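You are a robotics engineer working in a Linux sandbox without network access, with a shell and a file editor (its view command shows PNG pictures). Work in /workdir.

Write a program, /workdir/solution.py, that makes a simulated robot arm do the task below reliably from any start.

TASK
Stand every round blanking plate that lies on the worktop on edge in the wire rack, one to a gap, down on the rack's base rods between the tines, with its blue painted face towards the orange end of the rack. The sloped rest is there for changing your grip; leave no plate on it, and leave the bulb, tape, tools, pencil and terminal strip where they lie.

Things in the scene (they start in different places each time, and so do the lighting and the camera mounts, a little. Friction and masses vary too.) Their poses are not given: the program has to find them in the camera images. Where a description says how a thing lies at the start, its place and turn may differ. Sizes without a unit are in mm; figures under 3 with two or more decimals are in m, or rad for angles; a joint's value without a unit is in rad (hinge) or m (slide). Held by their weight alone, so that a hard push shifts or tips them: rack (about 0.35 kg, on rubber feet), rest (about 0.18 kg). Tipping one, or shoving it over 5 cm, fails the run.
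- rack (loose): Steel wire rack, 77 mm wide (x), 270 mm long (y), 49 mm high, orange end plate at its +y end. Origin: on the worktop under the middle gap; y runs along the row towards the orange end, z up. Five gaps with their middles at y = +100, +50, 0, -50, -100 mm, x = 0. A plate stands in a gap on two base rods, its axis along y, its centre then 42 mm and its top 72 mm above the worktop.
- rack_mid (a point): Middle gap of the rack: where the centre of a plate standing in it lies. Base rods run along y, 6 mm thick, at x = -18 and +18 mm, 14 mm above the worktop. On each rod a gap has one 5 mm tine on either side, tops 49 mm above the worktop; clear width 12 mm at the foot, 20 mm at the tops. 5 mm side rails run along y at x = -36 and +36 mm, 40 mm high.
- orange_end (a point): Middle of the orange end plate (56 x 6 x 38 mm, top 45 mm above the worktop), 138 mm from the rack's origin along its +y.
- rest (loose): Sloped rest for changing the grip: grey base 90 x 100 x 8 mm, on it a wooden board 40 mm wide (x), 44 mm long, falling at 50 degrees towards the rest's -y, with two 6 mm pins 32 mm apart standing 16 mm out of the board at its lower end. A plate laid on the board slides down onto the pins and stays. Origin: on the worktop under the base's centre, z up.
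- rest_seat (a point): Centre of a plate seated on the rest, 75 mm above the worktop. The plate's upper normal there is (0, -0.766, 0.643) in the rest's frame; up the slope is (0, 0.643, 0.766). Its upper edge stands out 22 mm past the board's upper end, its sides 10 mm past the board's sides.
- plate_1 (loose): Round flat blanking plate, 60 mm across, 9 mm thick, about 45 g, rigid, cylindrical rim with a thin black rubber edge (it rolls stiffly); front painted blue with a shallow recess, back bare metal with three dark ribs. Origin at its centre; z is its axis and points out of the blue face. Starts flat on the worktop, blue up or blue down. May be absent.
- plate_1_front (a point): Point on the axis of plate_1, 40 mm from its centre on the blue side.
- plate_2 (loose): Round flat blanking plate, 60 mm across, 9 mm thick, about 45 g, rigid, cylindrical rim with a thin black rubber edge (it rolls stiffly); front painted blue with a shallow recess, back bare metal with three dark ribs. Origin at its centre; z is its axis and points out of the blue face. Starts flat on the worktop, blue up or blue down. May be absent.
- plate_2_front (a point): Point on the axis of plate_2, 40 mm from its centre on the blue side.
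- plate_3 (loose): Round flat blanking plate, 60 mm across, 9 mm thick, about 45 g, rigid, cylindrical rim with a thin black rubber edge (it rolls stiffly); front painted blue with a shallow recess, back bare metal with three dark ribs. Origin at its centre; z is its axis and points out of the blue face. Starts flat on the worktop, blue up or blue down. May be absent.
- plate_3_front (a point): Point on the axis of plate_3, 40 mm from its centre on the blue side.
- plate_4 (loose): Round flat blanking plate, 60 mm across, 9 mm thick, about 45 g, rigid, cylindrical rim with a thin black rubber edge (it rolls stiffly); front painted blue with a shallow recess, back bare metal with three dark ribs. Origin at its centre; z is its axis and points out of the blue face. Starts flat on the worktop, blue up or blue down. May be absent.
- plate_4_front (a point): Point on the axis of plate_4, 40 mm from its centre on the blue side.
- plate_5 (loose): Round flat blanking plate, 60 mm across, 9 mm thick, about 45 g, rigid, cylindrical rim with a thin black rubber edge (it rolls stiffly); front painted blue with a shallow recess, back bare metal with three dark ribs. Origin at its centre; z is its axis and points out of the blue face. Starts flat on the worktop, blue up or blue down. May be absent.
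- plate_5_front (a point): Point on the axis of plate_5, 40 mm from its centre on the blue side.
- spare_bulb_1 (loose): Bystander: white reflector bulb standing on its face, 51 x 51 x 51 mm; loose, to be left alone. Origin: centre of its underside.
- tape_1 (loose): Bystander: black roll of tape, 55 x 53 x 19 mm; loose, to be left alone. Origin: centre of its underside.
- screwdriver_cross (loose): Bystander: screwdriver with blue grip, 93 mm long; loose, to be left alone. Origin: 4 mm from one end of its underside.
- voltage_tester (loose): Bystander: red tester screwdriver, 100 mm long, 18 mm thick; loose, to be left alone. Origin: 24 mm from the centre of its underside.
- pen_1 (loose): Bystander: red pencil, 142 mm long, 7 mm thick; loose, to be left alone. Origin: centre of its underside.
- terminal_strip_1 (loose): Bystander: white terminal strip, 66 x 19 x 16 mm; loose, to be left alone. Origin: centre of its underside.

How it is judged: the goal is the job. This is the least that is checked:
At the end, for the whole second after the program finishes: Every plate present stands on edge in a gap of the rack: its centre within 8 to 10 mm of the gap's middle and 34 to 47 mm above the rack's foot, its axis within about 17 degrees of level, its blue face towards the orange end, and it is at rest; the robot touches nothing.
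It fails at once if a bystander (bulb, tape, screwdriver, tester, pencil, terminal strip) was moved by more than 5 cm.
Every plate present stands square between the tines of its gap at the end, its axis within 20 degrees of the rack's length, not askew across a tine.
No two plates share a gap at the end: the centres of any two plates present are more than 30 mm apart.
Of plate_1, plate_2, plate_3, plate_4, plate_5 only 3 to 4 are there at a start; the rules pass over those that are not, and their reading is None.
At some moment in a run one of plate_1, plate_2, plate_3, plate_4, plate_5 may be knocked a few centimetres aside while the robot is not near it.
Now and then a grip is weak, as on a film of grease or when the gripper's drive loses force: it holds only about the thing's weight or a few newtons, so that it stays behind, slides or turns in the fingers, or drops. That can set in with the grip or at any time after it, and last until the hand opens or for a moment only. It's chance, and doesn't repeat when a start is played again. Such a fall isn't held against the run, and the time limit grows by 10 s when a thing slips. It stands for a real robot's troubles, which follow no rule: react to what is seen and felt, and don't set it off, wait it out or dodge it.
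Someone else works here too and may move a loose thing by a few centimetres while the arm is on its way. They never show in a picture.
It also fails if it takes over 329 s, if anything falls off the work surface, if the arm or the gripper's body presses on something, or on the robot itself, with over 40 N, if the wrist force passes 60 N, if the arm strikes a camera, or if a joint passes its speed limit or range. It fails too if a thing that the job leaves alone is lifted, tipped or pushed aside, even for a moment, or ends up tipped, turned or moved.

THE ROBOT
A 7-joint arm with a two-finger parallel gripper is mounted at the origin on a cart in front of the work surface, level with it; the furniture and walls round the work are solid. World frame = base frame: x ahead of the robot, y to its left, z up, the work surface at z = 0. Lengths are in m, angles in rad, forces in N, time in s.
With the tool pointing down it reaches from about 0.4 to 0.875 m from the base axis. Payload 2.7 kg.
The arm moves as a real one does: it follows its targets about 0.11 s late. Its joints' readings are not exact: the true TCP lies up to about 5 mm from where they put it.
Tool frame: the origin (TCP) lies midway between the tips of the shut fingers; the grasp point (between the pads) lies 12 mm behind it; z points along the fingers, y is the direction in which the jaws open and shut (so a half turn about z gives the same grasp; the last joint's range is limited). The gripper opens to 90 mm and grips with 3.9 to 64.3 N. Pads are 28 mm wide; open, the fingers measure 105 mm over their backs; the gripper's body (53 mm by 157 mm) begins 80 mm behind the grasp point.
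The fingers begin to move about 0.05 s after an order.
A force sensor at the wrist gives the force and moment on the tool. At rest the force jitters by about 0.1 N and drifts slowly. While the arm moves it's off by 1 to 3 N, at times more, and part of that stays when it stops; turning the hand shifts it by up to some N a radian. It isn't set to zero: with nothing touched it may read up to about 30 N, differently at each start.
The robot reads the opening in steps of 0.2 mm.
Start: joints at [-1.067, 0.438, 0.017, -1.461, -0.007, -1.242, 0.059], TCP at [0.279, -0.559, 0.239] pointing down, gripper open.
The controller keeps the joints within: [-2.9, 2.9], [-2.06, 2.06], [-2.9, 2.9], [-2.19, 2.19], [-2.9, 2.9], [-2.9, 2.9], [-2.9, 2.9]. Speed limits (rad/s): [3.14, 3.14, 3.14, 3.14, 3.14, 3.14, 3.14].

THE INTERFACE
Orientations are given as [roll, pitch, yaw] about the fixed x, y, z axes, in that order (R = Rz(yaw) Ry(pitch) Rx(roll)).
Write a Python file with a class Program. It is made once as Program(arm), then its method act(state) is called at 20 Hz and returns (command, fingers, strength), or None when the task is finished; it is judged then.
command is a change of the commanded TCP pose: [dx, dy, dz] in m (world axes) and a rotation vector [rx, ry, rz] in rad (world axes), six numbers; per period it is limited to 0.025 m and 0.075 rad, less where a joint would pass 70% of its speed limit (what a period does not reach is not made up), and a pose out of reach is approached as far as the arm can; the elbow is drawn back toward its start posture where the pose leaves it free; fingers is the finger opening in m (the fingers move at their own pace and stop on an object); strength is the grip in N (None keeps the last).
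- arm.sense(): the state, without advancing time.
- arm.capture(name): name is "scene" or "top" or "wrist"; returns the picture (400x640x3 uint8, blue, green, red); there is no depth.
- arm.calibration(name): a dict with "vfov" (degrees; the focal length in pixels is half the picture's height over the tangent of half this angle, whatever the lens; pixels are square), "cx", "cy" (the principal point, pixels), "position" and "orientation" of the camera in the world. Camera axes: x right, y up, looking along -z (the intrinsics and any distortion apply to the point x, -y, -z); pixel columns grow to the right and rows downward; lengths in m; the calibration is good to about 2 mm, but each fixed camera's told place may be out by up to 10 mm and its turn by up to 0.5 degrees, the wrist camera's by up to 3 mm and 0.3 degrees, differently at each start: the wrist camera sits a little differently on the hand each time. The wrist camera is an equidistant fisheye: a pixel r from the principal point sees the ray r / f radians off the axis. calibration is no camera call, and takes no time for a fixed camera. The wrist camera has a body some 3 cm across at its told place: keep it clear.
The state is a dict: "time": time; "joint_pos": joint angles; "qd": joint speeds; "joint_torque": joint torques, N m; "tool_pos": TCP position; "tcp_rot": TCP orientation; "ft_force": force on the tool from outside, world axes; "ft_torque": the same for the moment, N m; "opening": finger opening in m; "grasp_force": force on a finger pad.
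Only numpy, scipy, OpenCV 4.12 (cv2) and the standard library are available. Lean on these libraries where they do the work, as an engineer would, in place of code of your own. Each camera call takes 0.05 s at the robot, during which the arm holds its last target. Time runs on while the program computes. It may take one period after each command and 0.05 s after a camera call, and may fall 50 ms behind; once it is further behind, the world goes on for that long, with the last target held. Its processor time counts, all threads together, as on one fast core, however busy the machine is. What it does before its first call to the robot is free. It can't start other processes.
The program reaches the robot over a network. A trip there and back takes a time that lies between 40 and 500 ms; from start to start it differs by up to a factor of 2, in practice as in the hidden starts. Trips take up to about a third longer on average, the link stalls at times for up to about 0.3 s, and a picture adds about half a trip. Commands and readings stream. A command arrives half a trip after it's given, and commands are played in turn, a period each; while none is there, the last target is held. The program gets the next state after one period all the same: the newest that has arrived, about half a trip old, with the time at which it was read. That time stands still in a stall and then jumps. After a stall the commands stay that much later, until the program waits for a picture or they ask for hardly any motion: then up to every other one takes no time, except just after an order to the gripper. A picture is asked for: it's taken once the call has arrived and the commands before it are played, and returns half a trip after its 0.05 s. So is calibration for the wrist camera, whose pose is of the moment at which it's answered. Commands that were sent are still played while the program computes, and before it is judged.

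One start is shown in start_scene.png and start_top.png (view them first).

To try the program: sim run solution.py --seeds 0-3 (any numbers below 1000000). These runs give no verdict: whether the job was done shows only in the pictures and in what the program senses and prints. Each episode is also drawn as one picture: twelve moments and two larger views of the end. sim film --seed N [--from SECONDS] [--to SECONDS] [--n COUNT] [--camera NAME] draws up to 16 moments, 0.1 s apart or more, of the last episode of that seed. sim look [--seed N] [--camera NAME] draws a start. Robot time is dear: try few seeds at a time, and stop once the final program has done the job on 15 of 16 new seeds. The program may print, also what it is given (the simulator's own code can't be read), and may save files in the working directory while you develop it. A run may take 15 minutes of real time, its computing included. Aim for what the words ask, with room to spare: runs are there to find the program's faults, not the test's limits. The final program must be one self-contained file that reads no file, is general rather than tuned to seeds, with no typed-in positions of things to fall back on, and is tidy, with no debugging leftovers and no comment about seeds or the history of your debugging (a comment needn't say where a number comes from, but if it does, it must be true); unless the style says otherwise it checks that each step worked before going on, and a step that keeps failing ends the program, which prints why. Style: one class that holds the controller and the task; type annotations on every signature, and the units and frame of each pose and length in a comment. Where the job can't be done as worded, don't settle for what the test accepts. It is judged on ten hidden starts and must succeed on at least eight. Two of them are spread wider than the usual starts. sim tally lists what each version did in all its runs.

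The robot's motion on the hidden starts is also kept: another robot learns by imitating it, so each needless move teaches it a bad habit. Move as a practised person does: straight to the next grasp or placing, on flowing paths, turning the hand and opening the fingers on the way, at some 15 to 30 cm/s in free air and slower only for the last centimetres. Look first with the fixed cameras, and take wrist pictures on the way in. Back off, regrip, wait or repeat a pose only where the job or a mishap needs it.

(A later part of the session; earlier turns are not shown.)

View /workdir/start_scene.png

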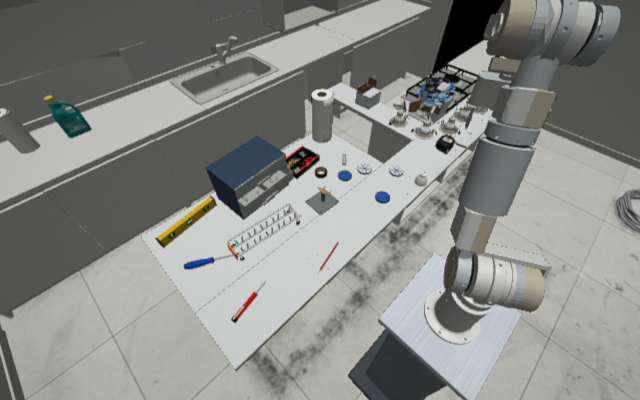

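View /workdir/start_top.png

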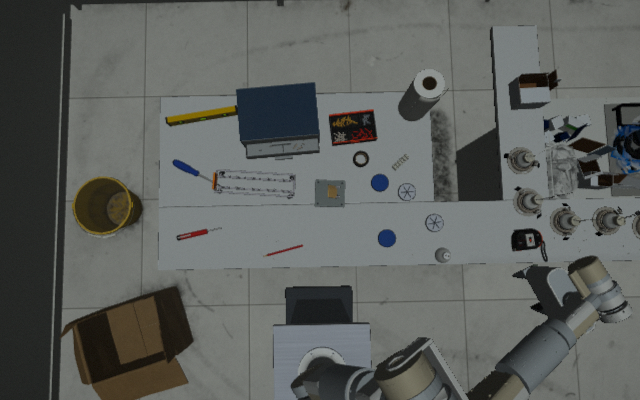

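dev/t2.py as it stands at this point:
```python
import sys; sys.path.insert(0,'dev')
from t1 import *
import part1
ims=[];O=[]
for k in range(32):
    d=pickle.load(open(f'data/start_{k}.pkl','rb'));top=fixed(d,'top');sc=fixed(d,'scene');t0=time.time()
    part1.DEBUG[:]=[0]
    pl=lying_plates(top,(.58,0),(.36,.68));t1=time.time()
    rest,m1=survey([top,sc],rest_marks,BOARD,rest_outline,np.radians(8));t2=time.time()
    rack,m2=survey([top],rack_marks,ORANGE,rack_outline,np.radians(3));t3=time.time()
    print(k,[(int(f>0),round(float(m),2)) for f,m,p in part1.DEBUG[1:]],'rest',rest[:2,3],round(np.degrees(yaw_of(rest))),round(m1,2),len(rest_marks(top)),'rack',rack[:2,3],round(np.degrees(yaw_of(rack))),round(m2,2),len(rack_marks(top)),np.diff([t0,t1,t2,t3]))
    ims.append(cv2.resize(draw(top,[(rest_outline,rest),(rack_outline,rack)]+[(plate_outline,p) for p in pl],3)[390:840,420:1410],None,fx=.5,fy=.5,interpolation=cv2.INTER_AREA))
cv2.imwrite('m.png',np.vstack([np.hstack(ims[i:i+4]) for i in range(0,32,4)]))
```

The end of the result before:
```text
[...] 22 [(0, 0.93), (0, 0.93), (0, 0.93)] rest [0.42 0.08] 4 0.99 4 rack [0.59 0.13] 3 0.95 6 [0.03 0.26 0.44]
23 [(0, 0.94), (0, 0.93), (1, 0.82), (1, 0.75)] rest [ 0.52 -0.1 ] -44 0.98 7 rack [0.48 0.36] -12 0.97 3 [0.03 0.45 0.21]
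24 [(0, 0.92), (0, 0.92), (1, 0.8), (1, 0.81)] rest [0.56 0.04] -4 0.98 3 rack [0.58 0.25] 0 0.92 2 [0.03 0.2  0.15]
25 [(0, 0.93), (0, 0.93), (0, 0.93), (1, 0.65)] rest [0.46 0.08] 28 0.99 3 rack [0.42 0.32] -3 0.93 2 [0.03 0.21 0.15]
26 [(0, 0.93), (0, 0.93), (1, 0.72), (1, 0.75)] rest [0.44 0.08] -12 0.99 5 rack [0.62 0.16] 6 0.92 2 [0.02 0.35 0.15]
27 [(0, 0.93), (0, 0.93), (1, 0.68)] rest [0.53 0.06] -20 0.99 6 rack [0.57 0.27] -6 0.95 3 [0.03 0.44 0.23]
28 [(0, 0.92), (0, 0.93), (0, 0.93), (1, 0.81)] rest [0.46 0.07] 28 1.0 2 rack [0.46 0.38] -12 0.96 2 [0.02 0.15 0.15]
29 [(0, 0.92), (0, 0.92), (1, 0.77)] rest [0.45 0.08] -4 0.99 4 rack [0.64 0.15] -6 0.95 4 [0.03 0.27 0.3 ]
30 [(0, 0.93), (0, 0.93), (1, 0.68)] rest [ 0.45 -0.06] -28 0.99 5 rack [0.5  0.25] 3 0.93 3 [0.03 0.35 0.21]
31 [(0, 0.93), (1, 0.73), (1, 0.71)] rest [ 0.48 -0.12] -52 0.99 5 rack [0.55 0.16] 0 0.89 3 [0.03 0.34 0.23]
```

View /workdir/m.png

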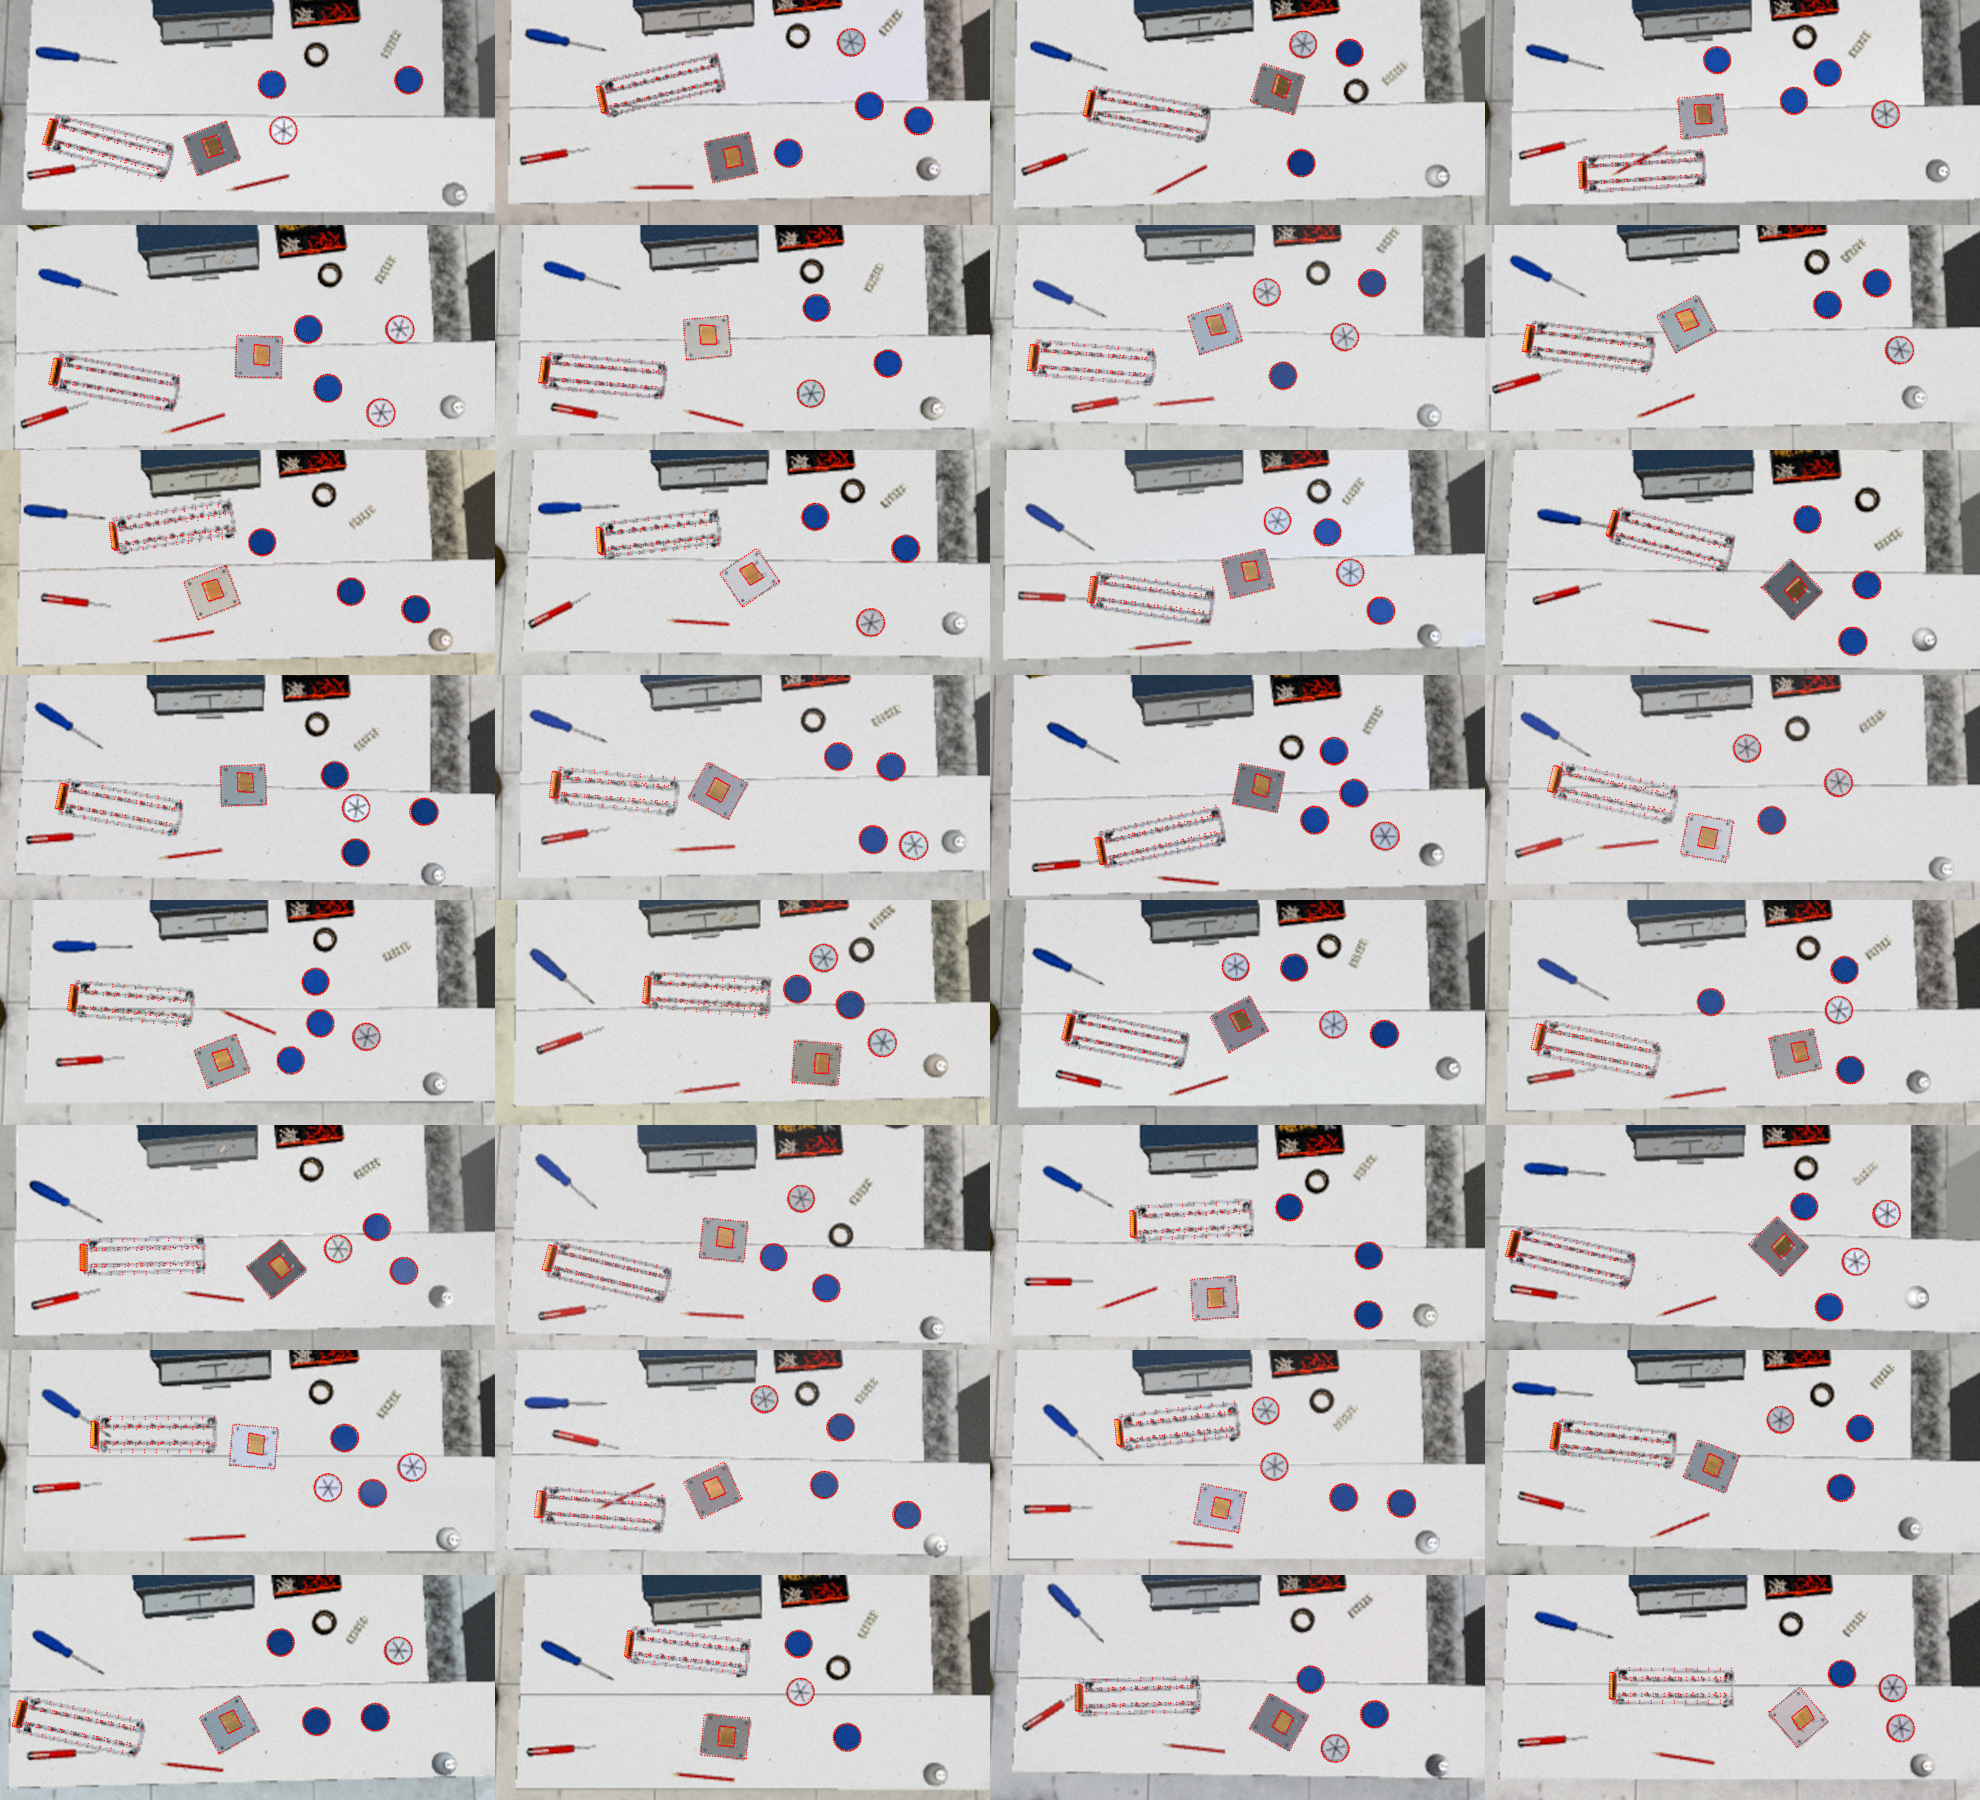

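```bash
cd /workdir; cat > dev/part2.py <<'E'


# ---------------------------------------------------------------------- what is in the way

WORK_CENTRE, WORK_HALF = np.array([0.58, 0.0]), (0.36, 0.68)  # m, world: the area within reach
BULK_HEIGHT = 0.19  # m, parts of the hand below this keep clear of large things on the worktop


def bulk_distance(view: View) -> Array:
    """Plan of the work area: distance (m, negative inside) to the nearest large dark thing."""
    plan = sample(view["image"], project(view, plan_grid(WORK_CENTRE, WORK_HALF, 0.0)))
    dark = cv2.morphologyEx((plan.min(axis=2) < 0.5).astype(np.uint8), cv2.MORPH_OPEN,
                            np.ones((2, 2)))
    bulk = np.zeros_like(dark)
    for contour in cv2.findContours(dark, cv2.RETR_EXTERNAL, cv2.CHAIN_APPROX_SIMPLE)[0]:
        if cv2.contourArea(contour) * MAP_STEP ** 2 > 0.02:
            cv2.drawContours(bulk, [contour], 0, 1, cv2.FILLED)
    bulk = cv2.morphologyEx(bulk, cv2.MORPH_CLOSE, np.ones((21, 21)))
    outside, inside = (cv2.distanceTransform(m, cv2.DIST_L2, 3) for m in (1 - bulk, bulk))
    return MAP_STEP * (outside - inside)


def finger_clutter(view: View, centre: Array, yaws: Array) -> Array:
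    """For each hand yaw, how much (0..1) lies where the fingers go down beside a plate.

    centre is the plate's world position (m) as this view has it.
    """
    half = 0.08  # m
    grid = plan_grid(centre, (half, half), 0.003)
    pixels = project(view, grid)
    plan = sample(view["image"], pixels)
    known = (sample(view["clear"], pixels) > 0) & (
        np.linalg.norm(grid[..., :2] - centre[:2], axis=2) > PLATE_RADIUS + 0.007)
    if not known.any():
        return np.zeros(len(yaws))
    worktop = np.percentile(plan[known], 65, axis=0)
    contrast = cv2.GaussianBlur(np.abs(plan / worktop - 1).max(axis=2) * known, (0, 0), 1.5)
    things = np.clip((contrast - 0.07) / 0.08, 0, 1)
    nearness = cv2.GaussianBlur(things, (0, 0), 2.5)
    prints = box_points((-0.017, 0.038, 0), (0.017, 0.052, 0), 4)[::4]
    prints = np.vstack([prints, -prints])
    spots = np.stack([transform(make_pose(turn=(0, 0, yaw)), prints)[:, :2] for yaw in yaws])
    return sample(nearness, (spots[..., ::-1] + half) / MAP_STEP).max(axis=1)


# -------------------------------------------------------------------------------------- the arm

PERIOD = 0.05  # s
JOINT_AXES = np.array([(0, 0, 1), (0, 1, 0), (0, 0, 1), (0, -1, 0), (0, 0, 1), (0, -1, 0),
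                       (0, 0, 1)], float)
LINKS = np.array([(0, 0, 0.2588), (0, 0.0707, 0), (0, 0, 0.4993), (0, -0.0598, 0), (0, 0, 0.4342),
                  (0, -0.0437, 0), (0, 0, 0.3317)])  # m, to the next joint, in each link's frame
JOINT_RANGE = np.array([2.9, 2.06, 2.9, 2.19, 2.9, 2.9, 2.9]) - 0.01      # rad
START_JOINTS = np.array([-1.067, 0.438, 0.017, -1.461, -0.007, -1.242, 0.059])  # rad
ELBOW_DRAW = 0.7 * np.array([0, 1, 1, 1, 1, 1, 0])  # 1/s, the controller's pull to START_JOINTS
SPEED, TURN_SPEED, JOINT_SPEED = 0.28, 1.35, 1.85   # m/s, rad/s, rad/s in free air
TOUCH_SPEED = 0.025                                 # m/s at the end of an approach


def arm_model(joints: Array) -> tuple[Array, Array]:
    """World pose of the TCP and its 6x7 Jacobian (world axes) at some joint angles (rad)."""
    pose, origins, axes = np.eye(4), np.empty((7, 3)), np.empty((7, 3))
    for i in range(7):
        origins[i], axes[i] = pose[:3, 3], pose[:3, :3] @ JOINT_AXES[i]
        pose[:3, :3] = pose[:3, :3] @ cv2.Rodrigues(JOINT_AXES[i] * joints[i])[0]
        pose[:3, 3] += pose[:3, :3] @ LINKS[i]
    pose[:3, :2] *= -1
    return pose, np.vstack([np.cross(axes, pose[:3, 3] - origins).T, axes.T])


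def joint_path(joints: Array, stances: Array, duration: float) -> Array:
    """Joint angles (rad) with which the controller follows some stances in a duration (s)."""
    path = []
    for stance in stances:
        pose, jacobian = arm_model(joints)
        error = pose_change(pose, stance_pose(stance))
        step = ELBOW_DRAW * (START_JOINTS - joints) * duration / len(stances)
        free = np.ones(7, bool)
        for _ in range(2):
            usable = jacobian * free
            step = step + usable.T @ np.linalg.solve(usable @ usable.T + 1e-5 * np.eye(6),
                                                     error - jacobian @ step)
            free = np.abs(joints + step) < JOINT_RANGE
            step = np.clip(joints + step, -JOINT_RANGE, JOINT_RANGE) - joints
            if free.all():
                break
        joints = joints + step
        path.append(joints)
    return np.array(path)


def rounded_path(corners: list[Array], count: int) -> Array:
    """count evenly spaced stances along straight legs between corners, the corners rounded."""
    scale = np.array([1, 1, 1, 0.15, 0.15, 0.15])  # m per m and m per rad
    lengths = np.linalg.norm(np.diff(corners, axis=0) * scale, axis=1) + 1e-9
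    share = np.linspace(0, 1, 12)[:, None]
    points = [corners[:1]]
    for i in range(1, len(corners) - 1):
        before = min(0.08, lengths[i - 1] * (0.7 if i == 1 else 0.5)) / lengths[i - 1]
        after = min(0.08, lengths[i] * (0.7 if i == len(corners) - 2 else 0.5)) / lengths[i]
        points.append(corners[i] + (1 - share) ** 2 * before * (corners[i - 1] - corners[i])
                      + share ** 2 * after * (corners[i + 1] - corners[i]))
    points = np.vstack([*points, corners[-1:]])
    run = np.r_[0, np.cumsum(np.linalg.norm(np.diff(points, axis=0) * scale, axis=1) + 1e-12)]
    return interp1d(run / run[-1], points, axis=0)(np.linspace(0, 1, count))


def timed_path(joints: Array, corners: list[Array], start_speed: float, end_speed: float) -> Array:
    """One stance per period along corners, within the speed limits of the TCP and the joints.

    The TCP's speed rises from start_speed and falls to end_speed (m/s) over the first and last
    centimetres.
    """
    path = rounded_path(corners, 41)
    legs = np.diff(path, axis=0)
    lengths = np.linalg.norm(legs[:, :3], axis=1)
    run = np.cumsum(lengths) - lengths / 2
    speeds = np.minimum(SPEED, np.minimum(start_speed + 5 * run,
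                                          end_speed + 3.5 * (lengths.sum() - run)))
    times = np.maximum(lengths / speeds, np.linalg.norm(legs[:, 3:], axis=1) / TURN_SPEED)
    if np.abs(legs).sum() > 0.15:
        joint_legs = np.diff(joint_path(joints, path, times.sum()), axis=0)
        times = np.maximum(times, np.abs(joint_legs).max(axis=1) / JOINT_SPEED)
    times = np.maximum(times, uniform_filter1d(times, 5)) + 1e-6
    clock = np.r_[0, np.cumsum(times)]
    ticks = np.diff(np.linspace(0, 1, int(clock[-1] / PERIOD) + 2))
    ramp = np.hanning(9 if clock[-1] > 0.9 else 6)[1:-1]
    progress = np.clip(np.cumsum(np.convolve(ticks, ramp / ramp.sum())), 0, 1)
    return make_interp_spline(clock / clock[-1], path, k=2)(progress)


# ------------------------------------------------------------------------------------- the task

RIM_OPENING, FACE_OPENING, RELEASE_OPENING = 0.076, 0.028, 0.021  # m between the pads
GRIP = 25.0             # N
TOUCH_FORCE = 7.0       # N, a change in the wrist force that means contact
TIP_CLEARANCE = 0.002   # m between the fingertips and the underside of a plate held by its rim
FACE_GRIP = 0.0135      # m from a plate's centre to the fingertips when it is held by its faces
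TRAVEL_HEIGHT = 0.125   # m, TCP above the worktop: a held plate clears the rest and the rack
MAX_MISHAPS = 8         # in one run
CAMERA_BODY = box_points((0.066, -0.02, -0.198), (0.102, 0.016, -0.162))  # m, tool frame


class Program:
    """Controller and task: act() plays the commands that the generator run() yields."""

    def __init__(self, arm: Any) -> None:
        self.arm = arm
        self.state: dict[str, Any] = {}
        self.steps = self.run()
        self.stance = np.zeros(6)         # the commanded stance
        self.fingers = 0.09               # m, commanded opening
        self.held_width = 0.0             # m across the plate in the hand, 0 with an empty hand
        self.camera = np.eye(4)           # pose of the wrist camera in the tool frame
        self.top: View = {}               # picture from the top camera
        self.top_error = np.zeros(3)      # m, world: the top camera's positions less the arm's
        self.bulk = np.zeros((1, 1))      # m, see bulk_distance
        self.rest = np.eye(4)             # world pose
        self.rack = np.eye(4)             # world pose
        self.plates: list[Array] = []     # world poses of the plates still to be racked
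        self.free_gaps = list(GAP_Y)      # m, rack frame

    def act(self, state: dict[str, Any]) -> tuple[Array, float, float] | None:
        """One control period."""
        self.state = state
        try:
            command = next(self.steps, None)
        except RuntimeError as failure:
            print(f"Stopped at {state['time']:.1f} s: {failure}")
            return None
        return None if command is None else (command, self.fingers, GRIP)

    # ----- moving

    def tcp(self) -> Array:
        """World pose of the TCP as the arm reads it."""
        return euler_pose(self.state["tool_pos"], self.state["tcp_rot"])

    def command(self, stance: Array) -> Array:
        """The command that takes the arm's target to a stance."""
        change = pose_change(stance_pose(self.stance), stance_pose(stance))
        self.stance = stance
        return change

    def hold(self, periods: int) -> Steps:
        """Keep the target for some periods."""
        for _ in range(periods):
            yield np.zeros(6)

    def dropped(self) -> bool:
        """Whether the fingers have closed on the place of a plate that they held."""
        return self.state["opening"] < self.held_width - 0.005

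    def travel(self, corners: list[Array], start_speed: float = 0.08,
               opening: float | None = None) -> Steps:
        """Move through free air by way of some stances; brake early if the plate is dropped.

        The fingers go to opening (m), if given, once the hand is 3 cm on its way.
        """
        start = self.stance
        path = timed_path(self.state["joint_pos"], [start, *corners], start_speed, SPEED)
        for i, stance in enumerate(path):
            if self.dropped() and len(path) - i > 5:
                for k in i - 1 + np.cumsum([0.8, 0.6, 0.4, 0.2]):
                    yield self.command(interp1d(range(len(path)), path, axis=0)(max(k, 0)))
                return
            if opening is not None and np.linalg.norm(stance[:3] - start[:3]) > 0.03:
                self.fingers = opening
            yield self.command(stance)
        self.fingers = self.fingers if opening is None else opening

    def approach(self, goal: Array, lead_in: Array) -> Steps:
        """Move to a world TCP pose, the last part along lead_in (m, world, from the goal back).

        Stops where the hand meets something. Returns the distance (m) then left to go.
        """
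        end = pose_stance(goal, self.stance[5])
        free_force = self.state["ft_force"]
        corners = [self.stance, end + np.r_[lead_in, 0, 0, 0], end]
        for stance in timed_path(self.state["joint_pos"], corners, SPEED, TOUCH_SPEED):
            if np.linalg.norm(self.state["ft_force"] - free_force) > TOUCH_FORCE:
                touched = np.r_[self.state["tool_pos"] + 0.001 * unit(lead_in), self.stance[3:]]
                yield self.command(touched)
                return float(np.linalg.norm(touched[:3] - end[:3]))
            yield self.command(stance)
        return 0.0

    def grip(self, width: float) -> Steps:
        """Close the fingers; returns whether they stopped on something of that width (m)."""
        self.fingers, last, start = 0.0, self.state, self.state
        for _ in range(40):
            yield np.zeros(6)
            now = self.state
            if (now["time"] > last["time"] and now["opening"] < start["opening"] - 0.002
                    and abs(now["opening"] - last["opening"]) < 0.0005):
                break
            last = now
        held = abs(self.state["opening"] - width) < 0.003
        self.held_width = width if held else 0.0
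        return held

    def release(self, opening: float) -> Steps:
        """Open the fingers to an opening (m)."""
        self.fingers, self.held_width = opening, 0.0
        for _ in range(40):
            yield np.zeros(6)
            if self.state["opening"] > opening - 0.005:
                break

    def raised(self, height: float = TRAVEL_HEIGHT) -> Array:
        """The commanded stance, lifted straight up to at least a height (m)."""
        return np.r_[self.stance[:2], max(height, self.stance[2]), self.stance[3:]]

    # ----- choosing among the ways to hold the hand

    def bulk_cost(self, stance: Array, opening: float) -> float:
        """Rises from 0 as the hand or its camera come within 2 cm of large things."""
        points = transform(stance_pose(stance), np.vstack([*hand_parts(opening), CAMERA_BODY]))
        low = points[points[:, 2] < BULK_HEIGHT] + self.top_error
        cells = (low[:, :2] - WORK_CENTRE + WORK_HALF) / MAP_STEP
        distance = map_coordinates(self.bulk, cells.T, order=1, mode="nearest").min(initial=1.0)
        return max(0.0, 0.02 - distance) * 80

    def strain_cost(self, stance: Array) -> float:
        """Rises from 0 as a stance folds the elbow, swings it aside or is out of reach."""
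        count = int(np.abs(stance - self.stance).max() / 0.2) + 5
        line = np.vstack([np.linspace(self.stance, stance, count), [stance] * 3])
        joints = joint_path(self.state["joint_pos"], line, 2.5)[-1]
        miss = np.linalg.norm(pose_change(arm_model(joints)[0], stance_pose(stance)))
        return (200 * max(0.0, miss - 0.001) + 30 * max(0.0, abs(joints[3]) - 2.11)
                + 2 * max(0.0, abs(joints[2]) - 0.6) + 0.5 * max(0.0, abs(joints[6]) - 2.6))

    def cheapest(self, options: list[tuple[float, Array]], opening: float) -> int:
        """Index of the (cost, stance) option that is best once strain and bulk are counted."""
        best, least = 0, np.inf
        for i in np.argsort([cost for cost, _ in options]):
            cost, stance = options[i]
            if cost >= least:
                break
            cost += self.bulk_cost(stance, opening)
            if cost < least:
                cost += self.strain_cost(stance)
            if cost < least:
                best, least = int(i), cost
        return best

    # ----- looking

    def fixed_view(self, name: str) -> View:
        """A picture from a fixed camera."""
        told = self.arm.calibration(name)
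        return make_view(self.arm.capture(name), told,
                         euler_pose(told["position"], told["orientation"]), False)

    def look(self) -> Steps:
        """Let the arm settle and return a wrist picture in which the hand is marked."""
        yield from self.hold(2)
        image = self.arm.capture("wrist")
        self.state = self.arm.sense()
        tcp = self.tcp()
        self.stance = pose_stance(tcp, self.stance[5])
        view = make_view(image, self.wrist_lens, tcp @ self.camera, True)
        for part in hand_parts(self.state["opening"])[:-1]:
            hide(view, transform(tcp, part))
        view["clear"][BODY_ROW:] = 0
        return view

    def calibrate_wrist(self) -> None:
        """Find where the wrist camera sits on the hand from where it sees the finger pads."""
        self.wrist_lens = self.arm.calibration("wrist")
        told = np.linalg.inv(self.tcp()) @ euler_pose(self.wrist_lens["position"],
                                                      self.wrist_lens["orientation"])
        view = make_view(self.arm.capture("wrist"), self.wrist_lens, told, True)
        pads = pad_outline(self.state["opening"])
        hand, fit = fit_outline(view, lambda _: pads, np.eye(4), [0.003] * 3 + [0] * 3,
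                                (8, 4, 2, 2))
        if fit < 0.6:
            raise RuntimeError("the wrist camera does not show the finger pads")
        self.camera = np.linalg.inv(hand) @ told

    def survey_worktop(self) -> None:
        """Find the plates, the rest, the rack and the large things with the fixed cameras."""
        self.top = self.fixed_view("top")
        self.rest, rest_match = survey([self.top, self.fixed_view("scene")], rest_marks, BOARD,
                                       rest_outline, np.radians(8))
        self.rack, rack_match = survey([self.top], rack_marks, ORANGE, rack_outline, np.radians(3))
        self.plates = lying_plates(self.top, WORK_CENTRE, WORK_HALF)
        if min(rest_match, rack_match) < 0.5 or not self.plates:
            raise RuntimeError("the fixed cameras do not show the rest, the rack and the plates")
        self.bulk = bulk_distance(self.top)

    def relocate(self, view: View, last: Array, marks: Callable[[View], list[Array]],
                 mark_pose: Array, outline: Outline) -> Array | None:
        """World pose of the rest or the rack in a wrist picture, which may have moved from last."""
        doubt = (0.01, 0.01, 0.004, 0, 0, 0.1)
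        best, best_fit = fit_outline(view, outline, last, doubt, (8, 5, 3, 2))
        last_mark = (last @ mark_pose)[:3, 3]
        for mark in marks(view):
            explained = np.linalg.norm(mark - (best @ mark_pose)[:3, 3]) < 0.012 and best_fit > 0.6
            if not explained and np.linalg.norm(mark - last_mark) < 0.10:
                guesses = poses_about(mark, mark_pose, yaw_of(last) + np.linspace(-0.5, 0.5, 25))
                guess = max(guesses, key=lambda pose: outline_match(view, outline, pose, 2.0))
                pose, fit = fit_outline(view, outline, guess, doubt, (8, 5, 3, 2))
                if fit > best_fit:
                    best, best_fit = pose, fit
        self.note("relocate", best, best_fit, outline)
        return best if best_fit > 0.4 else None

    def note(self, *a):
        pass

    # ----- the steps for one plate

    def rim_stance(self, plate: Array, view: View, seen_at: Array, turn_cost: float) -> Array:
        """The stance that takes a lying plate by its rim with room for the fingers.

        The view has the plate's centre at seen_at (m, world); turn_cost is per rad from now.
        """
        bearing = np.arctan2(plate[1, 3], plate[0, 3])
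        yaws = self.stance[5] + np.radians(np.arange(-350, 351, 10))
        yaws = yaws[np.abs(yaws - bearing) < 2.8]
        laying_yaw = yaw_of(self.rest) - np.pi / 2
        costs = (6 * finger_clutter(view, seen_at, yaws) + turn_cost * np.abs(yaws - self.stance[5])
                 + 0.1 * np.abs(yaws - laying_yaw) + 0.1 * np.abs(yaws - laying_yaw - 0.6))
        upper = plate[:3, 2] * np.sign(plate[2, 2])
        tips = plate[:3, 3] + (TIP_CLEARANCE - FLAT_HEIGHT) * upper
        lean = unit(np.cross((0, 0, 1), upper)) * np.arccos(min(upper[2], 1.0))
        options = [(cost, np.r_[tips, lean[:2], yaw]) for cost, yaw in zip(costs, yaws)]
        return options[self.cheapest(options, RIM_OPENING)][1]

    def pick_by_rim(self, plate: Array) -> Steps:
        """Take a lying plate by its rim. Returns its world pose, or None if that failed."""
        grasp = self.rim_stance(plate, self.top, plate[:3, 3], 0.08)
        hover = grasp + (0, 0, 0.065, 0, 0, 0)
        hover[:3] -= self.top_error
        above = np.r_[hover[:2], max(TRAVEL_HEIGHT, hover[2]), hover[3:]]
        corners = [self.raised(), above, hover] if self.stance[2] < TRAVEL_HEIGHT else [above, hover]
        yield from self.travel(corners, opening=RIM_OPENING)
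        view = yield from self.look()
        found = lying_plates(view, hover[:2], (0.12, 0.12))
        found = [p for p in found if all(
            np.linalg.norm(p[:2, 3] + self.top_error[:2] - other[:2, 3]) > 0.025
            for other in self.plates)]
        if not found:
            return None
        guess = min(found, key=lambda pose: np.linalg.norm(pose[:2, 3] - hover[:2]))
        seen, fit = fit_outline(view, plate_outline, guess, (0.005, 0.005, 0.005, 0, 0, 0), (5, 3, 2))
        self.note("plate", seen, fit, plate_outline)
        if fit < 0.4:
            return None
        error = (plate[:3, 3] - seen[:3, 3]) * (1, 1, 0)
        if np.linalg.norm(error) < 0.025:
            self.top_error = error
        cv2.fillConvexPoly(self.top["image"], cv2.convexHull(np.round(project(
            self.top, plate_points(plate @ np.diag([1.2, 1.2, 1, 1])))).astype(np.int32)), (1, 1, 1))
        grasp = self.rim_stance(seen, view, seen[:3, 3], 1.0)
        aside = np.linalg.norm(grasp[:2] - self.stance[:2]) + 0.05 * abs(grasp[5] - self.stance[5])
        short = yield from self.approach(stance_pose(grasp), np.array([0, 0, 0.035 + min(aside, 0.03)]))
        self.note("short", short)
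        if short > 0.004 or not (yield from self.grip(2 * PLATE_RADIUS)):
            return None
        return seen

    def laying_pose(self, skew: Array) -> Array:
        """World pose in which a plate is let go over the rest, turned by skew (seat frame) from it."""
        board = box_points((-0.020, -0.028, -FLAT_HEIGHT), (0.020, 0.008, -FLAT_HEIGHT))
        lift = np.max((board @ skew[:3, 2] + FLAT_HEIGHT) / skew[2, 2])  # m along the board's normal
        return self.rest @ SEAT @ make_pose((0, 0.0025, 0.002 + lift)) @ skew

    def lay_on_rest(self) -> Steps:
        """Carry the plate that is held by its rim to the rest and lay it there."""
        grip = make_pose((0, 0, TIP_CLEARANCE - FLAT_HEIGHT), (0, 0, -np.pi / 2)) @ DOWN
        angles = np.radians(list(product((0, -6, -12), (0, -6, 6, -12, 12, -18, 18))))
        skews = [make_pose(turn=(*angle, 0)) for angle in angles]
        near = yaw_of(self.rest) - np.pi / 2
        options = [(3 * np.linalg.norm(angle), pose_stance(self.laying_pose(skew) @ grip, near))
                   for angle, skew in zip(angles, skews)]
        choice = self.cheapest(options, RIM_OPENING)
        self.note("skew", np.degrees(angles[choice]))
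        hover = options[choice][1] + (0, 0, 0.05, 0, 0, 0)
        yield from self.travel([self.raised(TRAVEL_HEIGHT + 0.01), hover])
        view = yield from self.look()
        if self.dropped():
            return False
        plate, fit = fit_outline(view, plate_outline, self.tcp() @ np.linalg.inv(grip),
                                 (0.001, 0.01, 0.004, 0.2, 0.03, 0), (10, 6, 3, 2))
        self.note("held", plate, fit, plate_outline)
        grip = np.linalg.inv(plate) @ self.tcp()
        self.note("grip", pose_change(np.eye(4), grip @ DOWN @ make_pose(turn=(0, 0, np.pi / 2))))
        hide(view, plate_points(plate))
        rest = self.relocate(view, self.rest, rest_marks, BOARD, rest_outline)
        if rest is None:
            raise RuntimeError("rest not found")
        self.rest = rest
        lead_in = self.rest[:3, :3] @ (0, -0.008, 0.03)
        short = yield from self.approach(self.laying_pose(skews[choice]) @ grip, lead_in)
        self.note("short", short)
        yield from self.release(RIM_OPENING)
        return True

    def face_grip(self, swing: float) -> Array:
        """TCP pose, in the frame of a plate with y up, that holds it by the faces.

        The hand is swung by an angle (rad) about the plate's axis.
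        """
        reach = FACE_GRIP + PAD_HALF_WIDTH * abs(np.sin(swing))  # m, the pad's corner stays clear
        return make_pose(turn=(0, 0, swing)) @ make_pose((0, reach, 0), (np.pi / 2, 0, 0))

    def take_from_rest(self) -> Steps:
        """Swing the hand over the rest and take the seated plate by its faces."""
        seat = self.rest @ SEAT
        swings = np.radians([0, -5, 5, -10, 10, -15, 15, -20, 20])
        options = [(3 * abs(swing), pose_stance(seat @ self.face_grip(swing), yaw_of(self.rest)))
                   for swing in swings]
        choice = self.cheapest(options, FACE_OPENING)
        self.note("swing", np.degrees(swings[choice]))
        grasp = options[choice][1]
        back = -stance_pose(grasp)[:3, 2]
        hover = grasp + np.r_[0.05 * back, 0, 0, 0]
        clear = self.stance + np.r_[0.035 * seat[:3, 2] + (0, 0, 0.01), 0, 0, 0]
        over = (clear + hover) / 2 + (0, 0, 0.025, 0, 0, 0)
        yield from self.travel([clear, over, hover], opening=FACE_OPENING)
        view = yield from self.look()
        plate, fit = fit_outline(view, plate_outline, seat, (0.004, 0.003, 0.005, 0.02, 0.02, 0),
                                 (10, 6, 3, 2))
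        self.note("seated", plate, fit, plate_outline)
        self.note("seatoff", pose_change(np.eye(4), np.linalg.inv(seat) @ plate))
        if fit < 0.4:
            return False
        grasp_pose = shifted(seat, plate[:3, 3] - seat[:3, 3]) @ self.face_grip(swings[choice])
        short = yield from self.approach(grasp_pose, 0.03 * back)
        self.note("short", short)
        return short < 0.004 and (yield from self.grip(PLATE_THICKNESS))

    def standing_pose(self, gap: float, blue_on_y: bool) -> Array:
        """World pose of a plate in a gap (m along the rack), in the frame that face_grip uses."""
        turn = 0.0 if blue_on_y else np.pi
        return self.rack @ make_pose((0, gap, STAND_HEIGHT), (0, 0, turn)) @ make_pose(turn=(np.pi / 2, 0, 0))

    def stand_in_rack(self, blue_up: bool) -> Steps:
        """Carry the plate that is held by its faces to the rack and lower it into a free gap."""
        grip = self.face_grip(0.0)
        options, gaps = [], []
        for gap in self.free_gaps:
            stance = pose_stance(self.standing_pose(gap, not blue_up) @ grip, self.stance[5])
            for turns in (-1, 0, 1):
                turned = stance + (0, 0, 0, 0, 0, 2 * np.pi * turns)
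                if abs(turned[5] - np.arctan2(turned[1], turned[0])) < 3.4:
                    options.append((0.1 * abs(turned[5] - self.stance[5]) + gap * (-1 if blue_up else 1), turned))
                    gaps.append(gap)
        choice = self.cheapest(options, RELEASE_OPENING)
        gap, hover = gaps[choice], options[choice][1].copy()
        self.note("gap", gap, np.degrees(hover[5]))
        hover[2] = TRAVEL_HEIGHT
        back = -self.tcp()[:3, 2]
        clear = self.stance + np.r_[(TRAVEL_HEIGHT + 0.012 - self.stance[2]) / back[2] * back, 0, 0, 0]
        yield from self.travel([clear, hover], start_speed=0.05)
        view = yield from self.look()
        if self.dropped():
            return False
        centre = held_centre(view, self.tcp())
        self.note("centre", centre)
        grip = np.linalg.inv(make_pose(centre, (-np.pi / 2, 0, 0)))
        hide(view, plate_points(self.tcp() @ np.linalg.inv(grip)))
        for taken in set(GAP_Y) - set(self.free_gaps):
            hide(view, plate_points(self.standing_pose(taken, True)))
        rack = self.relocate(view, self.rack, rack_marks, ORANGE, rack_outline)
        if rack is None:
            raise RuntimeError("rack not found")
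        self.rack = rack
        short = yield from self.approach(self.standing_pose(gap, not blue_up) @ grip, np.array([0, 0, 0.055]))
        self.note("short", short)
        yield from self.release(RELEASE_OPENING)
        self.free_gaps.remove(gap)
        return True

    def run(self) -> Steps:
        """The whole task."""
        self.stance = pose_stance(self.tcp(), self.state["joint_pos"][0])
        self.calibrate_wrist()
        self.survey_worktop()
        self.rest, self.rack = self.rest.copy(), self.rack.copy()
        while self.plates:
            distances = [np.linalg.norm(p[:2, 3] - self.stance[:2]) for p in self.plates]
            plate = yield from self.pick_by_rim(self.plates.pop(int(np.argmin(distances))))
            if plate is None:
                raise RuntimeError("pick")
            if not (yield from self.lay_on_rest()):
                raise RuntimeError("lay")
            if not (yield from self.take_from_rest()):
                raise RuntimeError("regrasp")
            if not (yield from self.stand_in_rack(plate[2, 2] > 0)):
                raise RuntimeError("stand")
        yield from self.travel([self.raised()])
        yield from self.look()


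BODY_ROW = 306


def held_centre(view: View, tcp: Array) -> Array:
    """Centre (m, tool frame) of the plate held by its faces, from the two ends of its black rim."""
    eye = transform(np.linalg.inv(tcp), view["pose"][:3, 3])
    angles = np.radians(np.arange(4, 35.5, 0.05))  # from tool z towards tool -x
    rays = np.c_[-np.sin(angles), np.zeros_like(angles), np.cos(angles)]
    line = transform(tcp, eye * (1, 0, 1) + 0.19 * rays)
    brightness = sample(view["image"], project(view, line)[None])[0].max(axis=1)
    runs, _ = label(brightness < 0.3)
    rim = angles[runs == np.argmax(np.bincount(runs)[1:]) + 1] if runs.any() else angles
    middle, half = (rim[0] + rim[-1]) / 2, (rim[-1] - rim[0]) / 2
    return eye * (1, 0, 1) + PLATE_RADIUS / np.sin(half) * np.array([-np.sin(middle), 0, np.cos(middle)])
E
sed -i 's/^from scipy.ndimage import .*/from scipy.interpolate import interp1d, make_interp_spline\nfrom scipy.ndimage import label, map_coordinates, uniform_filter1d/' dev/part1.py
cat > dev/hook.py <<'E'


import pickle as _pk, os as _os
_Base = Program
class Program(_Base):
    def __init__(s, arm):
        super().__init__(arm); s.L=[]; s.V=[]; s.tag=None
        np.set_printoptions(precision=1,suppress=True,linewidth=200)
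    def act(s, st):
        if s.tag is None: s.tag=int(abs(s.arm.calibration('top')['position'][0])*1e7)%100000; print('TAG',s.tag)
        try: r=super().act(st)
        except Exception:
            import traceback; print(traceback.format_exc()); r=None
        s.L.append((dict(st),s.stance.copy(),s.fingers))
        if r is None:
            for v in s.V: v['image']=np.clip(v['image']*200,0,255).astype(np.uint8)
            _pk.dump({'log':s.L,'views':s.V,'camera':s.camera},open(f'/workdir/data/run_{s.tag}.pkl','wb'))
        return r
    def look(s):
        b=s.stance.copy(); v=yield from super().look()
        v['fits']=[]; v['tcp']=s.tcp(); v['t']=s.state['time']; v['st']=dict(s.state); s.V.append(v)
        e=(s.stance-b)*1e3
        print(f"{s.state['time']:.2f} look#{len(s.V)-1} q={np.round(s.state['joint_pos']*100).astype(int)} w={s.state['opening']*1e3:.1f} qd={np.abs(s.state['qd']).max():.2f}", f"LOST {e}" if np.abs(e[:3]).max()>3.5 or np.abs(e[3:]).max()>15 else '')
        return v
    def note(s,name,*a):
        if name=='short' and a[0]==0: return
        if len(a)==3 and callable(a[2]):
            s.V[-1]['fits'].append((a[2].__name__,a[0].copy())); print('     ',name,a[0][:3,3]*1e3,f'yaw {np.degrees(yaw_of(a[0])):.1f} fit {a[1]:.2f}')
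        elif name in('grip','seatoff','centre','short'): print('     ',name,np.array(a[0])*1e3)
        else: print('     ',name,*a)
E
cat > dev/go.sh <<'E'
#!/bin/bash
# usage: go.sh seeds [extra hook]
cd /workdir; cat dev/part1.py dev/part2.py dev/hook.py $2 > dev/dbg.py
sim run dev/dbg.py --seeds $1 > dev/last.txt 2>&1
python3 - <<'P'
import re,os
t=open('/workdir/dev/last.txt').read()
for blk in re.split(r'(?m)^(?=seed \d+:)',t):
    m=re.match(r'seed (\d+):.*?TAG (\d+)',blk,re.S)
    if m and os.path.exists(f'/workdir/data/run_{m[2]}.pkl'): os.rename(f'/workdir/data/run_{m[2]}.pkl',f'/workdir/data/r{m[1]}.pkl')
P
cat dev/last.txt
E
chmod +x dev/go.sh
cat > dev/show.py <<'E'
import sys,pickle; sys.path.insert(0,'dev')
exec(open('dev/part1.py').read()+open('dev/part2.py').read())
def load(k):
    d=pickle.load(open(f'data/r{k}.pkl','rb'))
    for v in d['views']: v['image']=v['image'].astype(np.float32)/200
    return d
def pic(v,k=2,crop=(130,60,380,270),txt=''):
    x,y,w,h=crop
    im=cv2.resize(np.clip(v['image']*220*(0.75+0.25*v['clear'][...,None]),0,255).astype(np.uint8)[y:y+h,x:x+w],None,fx=k,fy=k,interpolation=cv2.INTER_CUBIC)
    for n,p in v.get('fits',[]):
        for u in project(v,transform(p,seen_edges(v,globals()[n],p)[:,0])): cv2.circle(im,tuple(np.round((u-(x,y)+.5)*k-.5).astype(int).tolist()),1,(0,0,255),-1)
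    return cv2.putText(im,txt,(4,22),0,.7,(0,200,0),2)
def sheet(ims,n):
    ims=ims+[ims[0]*0]*(-len(ims)%n); cv2.imwrite('m.png',np.vstack([np.hstack(ims[i:i+n]) for i in range(0,len(ims),n)]))
if __name__=='__main__':
    ims=[]
    for a in sys.argv[1:]:
        k,_,idx=a.partition(':');d=load(k);I=[int(i) for i in idx.split(',')] if idx else range(len(d['views']))
        ims+=[(d['views'][i],f'{k}:{i}') for i in I]
    if len(ims)<=4: sheet([pic(v,2.5,txt=t) for v,t in ims],2)
    else: sheet([pic(v,1.25,txt=t) for v,t in ims],4)
E
python3 - <<'E'
import sys; sys.path.insert(0,'dev')
exec(open('dev/part1.py').read()+open('dev/part2.py').read())
import pickle
np.set_printoptions(precision=2,suppress=True,linewidth=200)
o=[];ims=[]
for k in range(32):
    d=pickle.load(open(f'data/start_{k}.pkl','rb'))
    class A:
        def calibration(s,n): return d[n+'_cal']
        def capture(s,n): return d[n]
    p=Program(A());p.state=d['st'];p.calibrate_wrist();o.append(p.camera[:3,3]*1e3-(83.7,-2.65,-180.54))
    if k in(0,8,11,25):
        v=p.fixed_view('top');b=bulk_distance(v);pl=sample(v['image'],project(v,plan_grid(WORK_CENTRE,WORK_HALF,0)))*220;pl[b<0]*=(1,.5,1.5);ims.append(np.clip(pl,0,255)[::-1,::-1])
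print(np.mean(o,0),np.std(o,0),o[0]);cv2.imwrite('m.png',np.vstack([np.hstack(ims[:2]),np.hstack(ims[2:])]))
E
```

View /workdir/m.png

```text
[ 0.2   0.55 -0.03] [1.28 1.24 1.24] [ 1.39 -0.41  0.26]
[ WARN:0@1.055] global loadsave.cpp:1063 imwrite_ Unsupported depth image for selected encoder is fallbacked to CV_8U.
```

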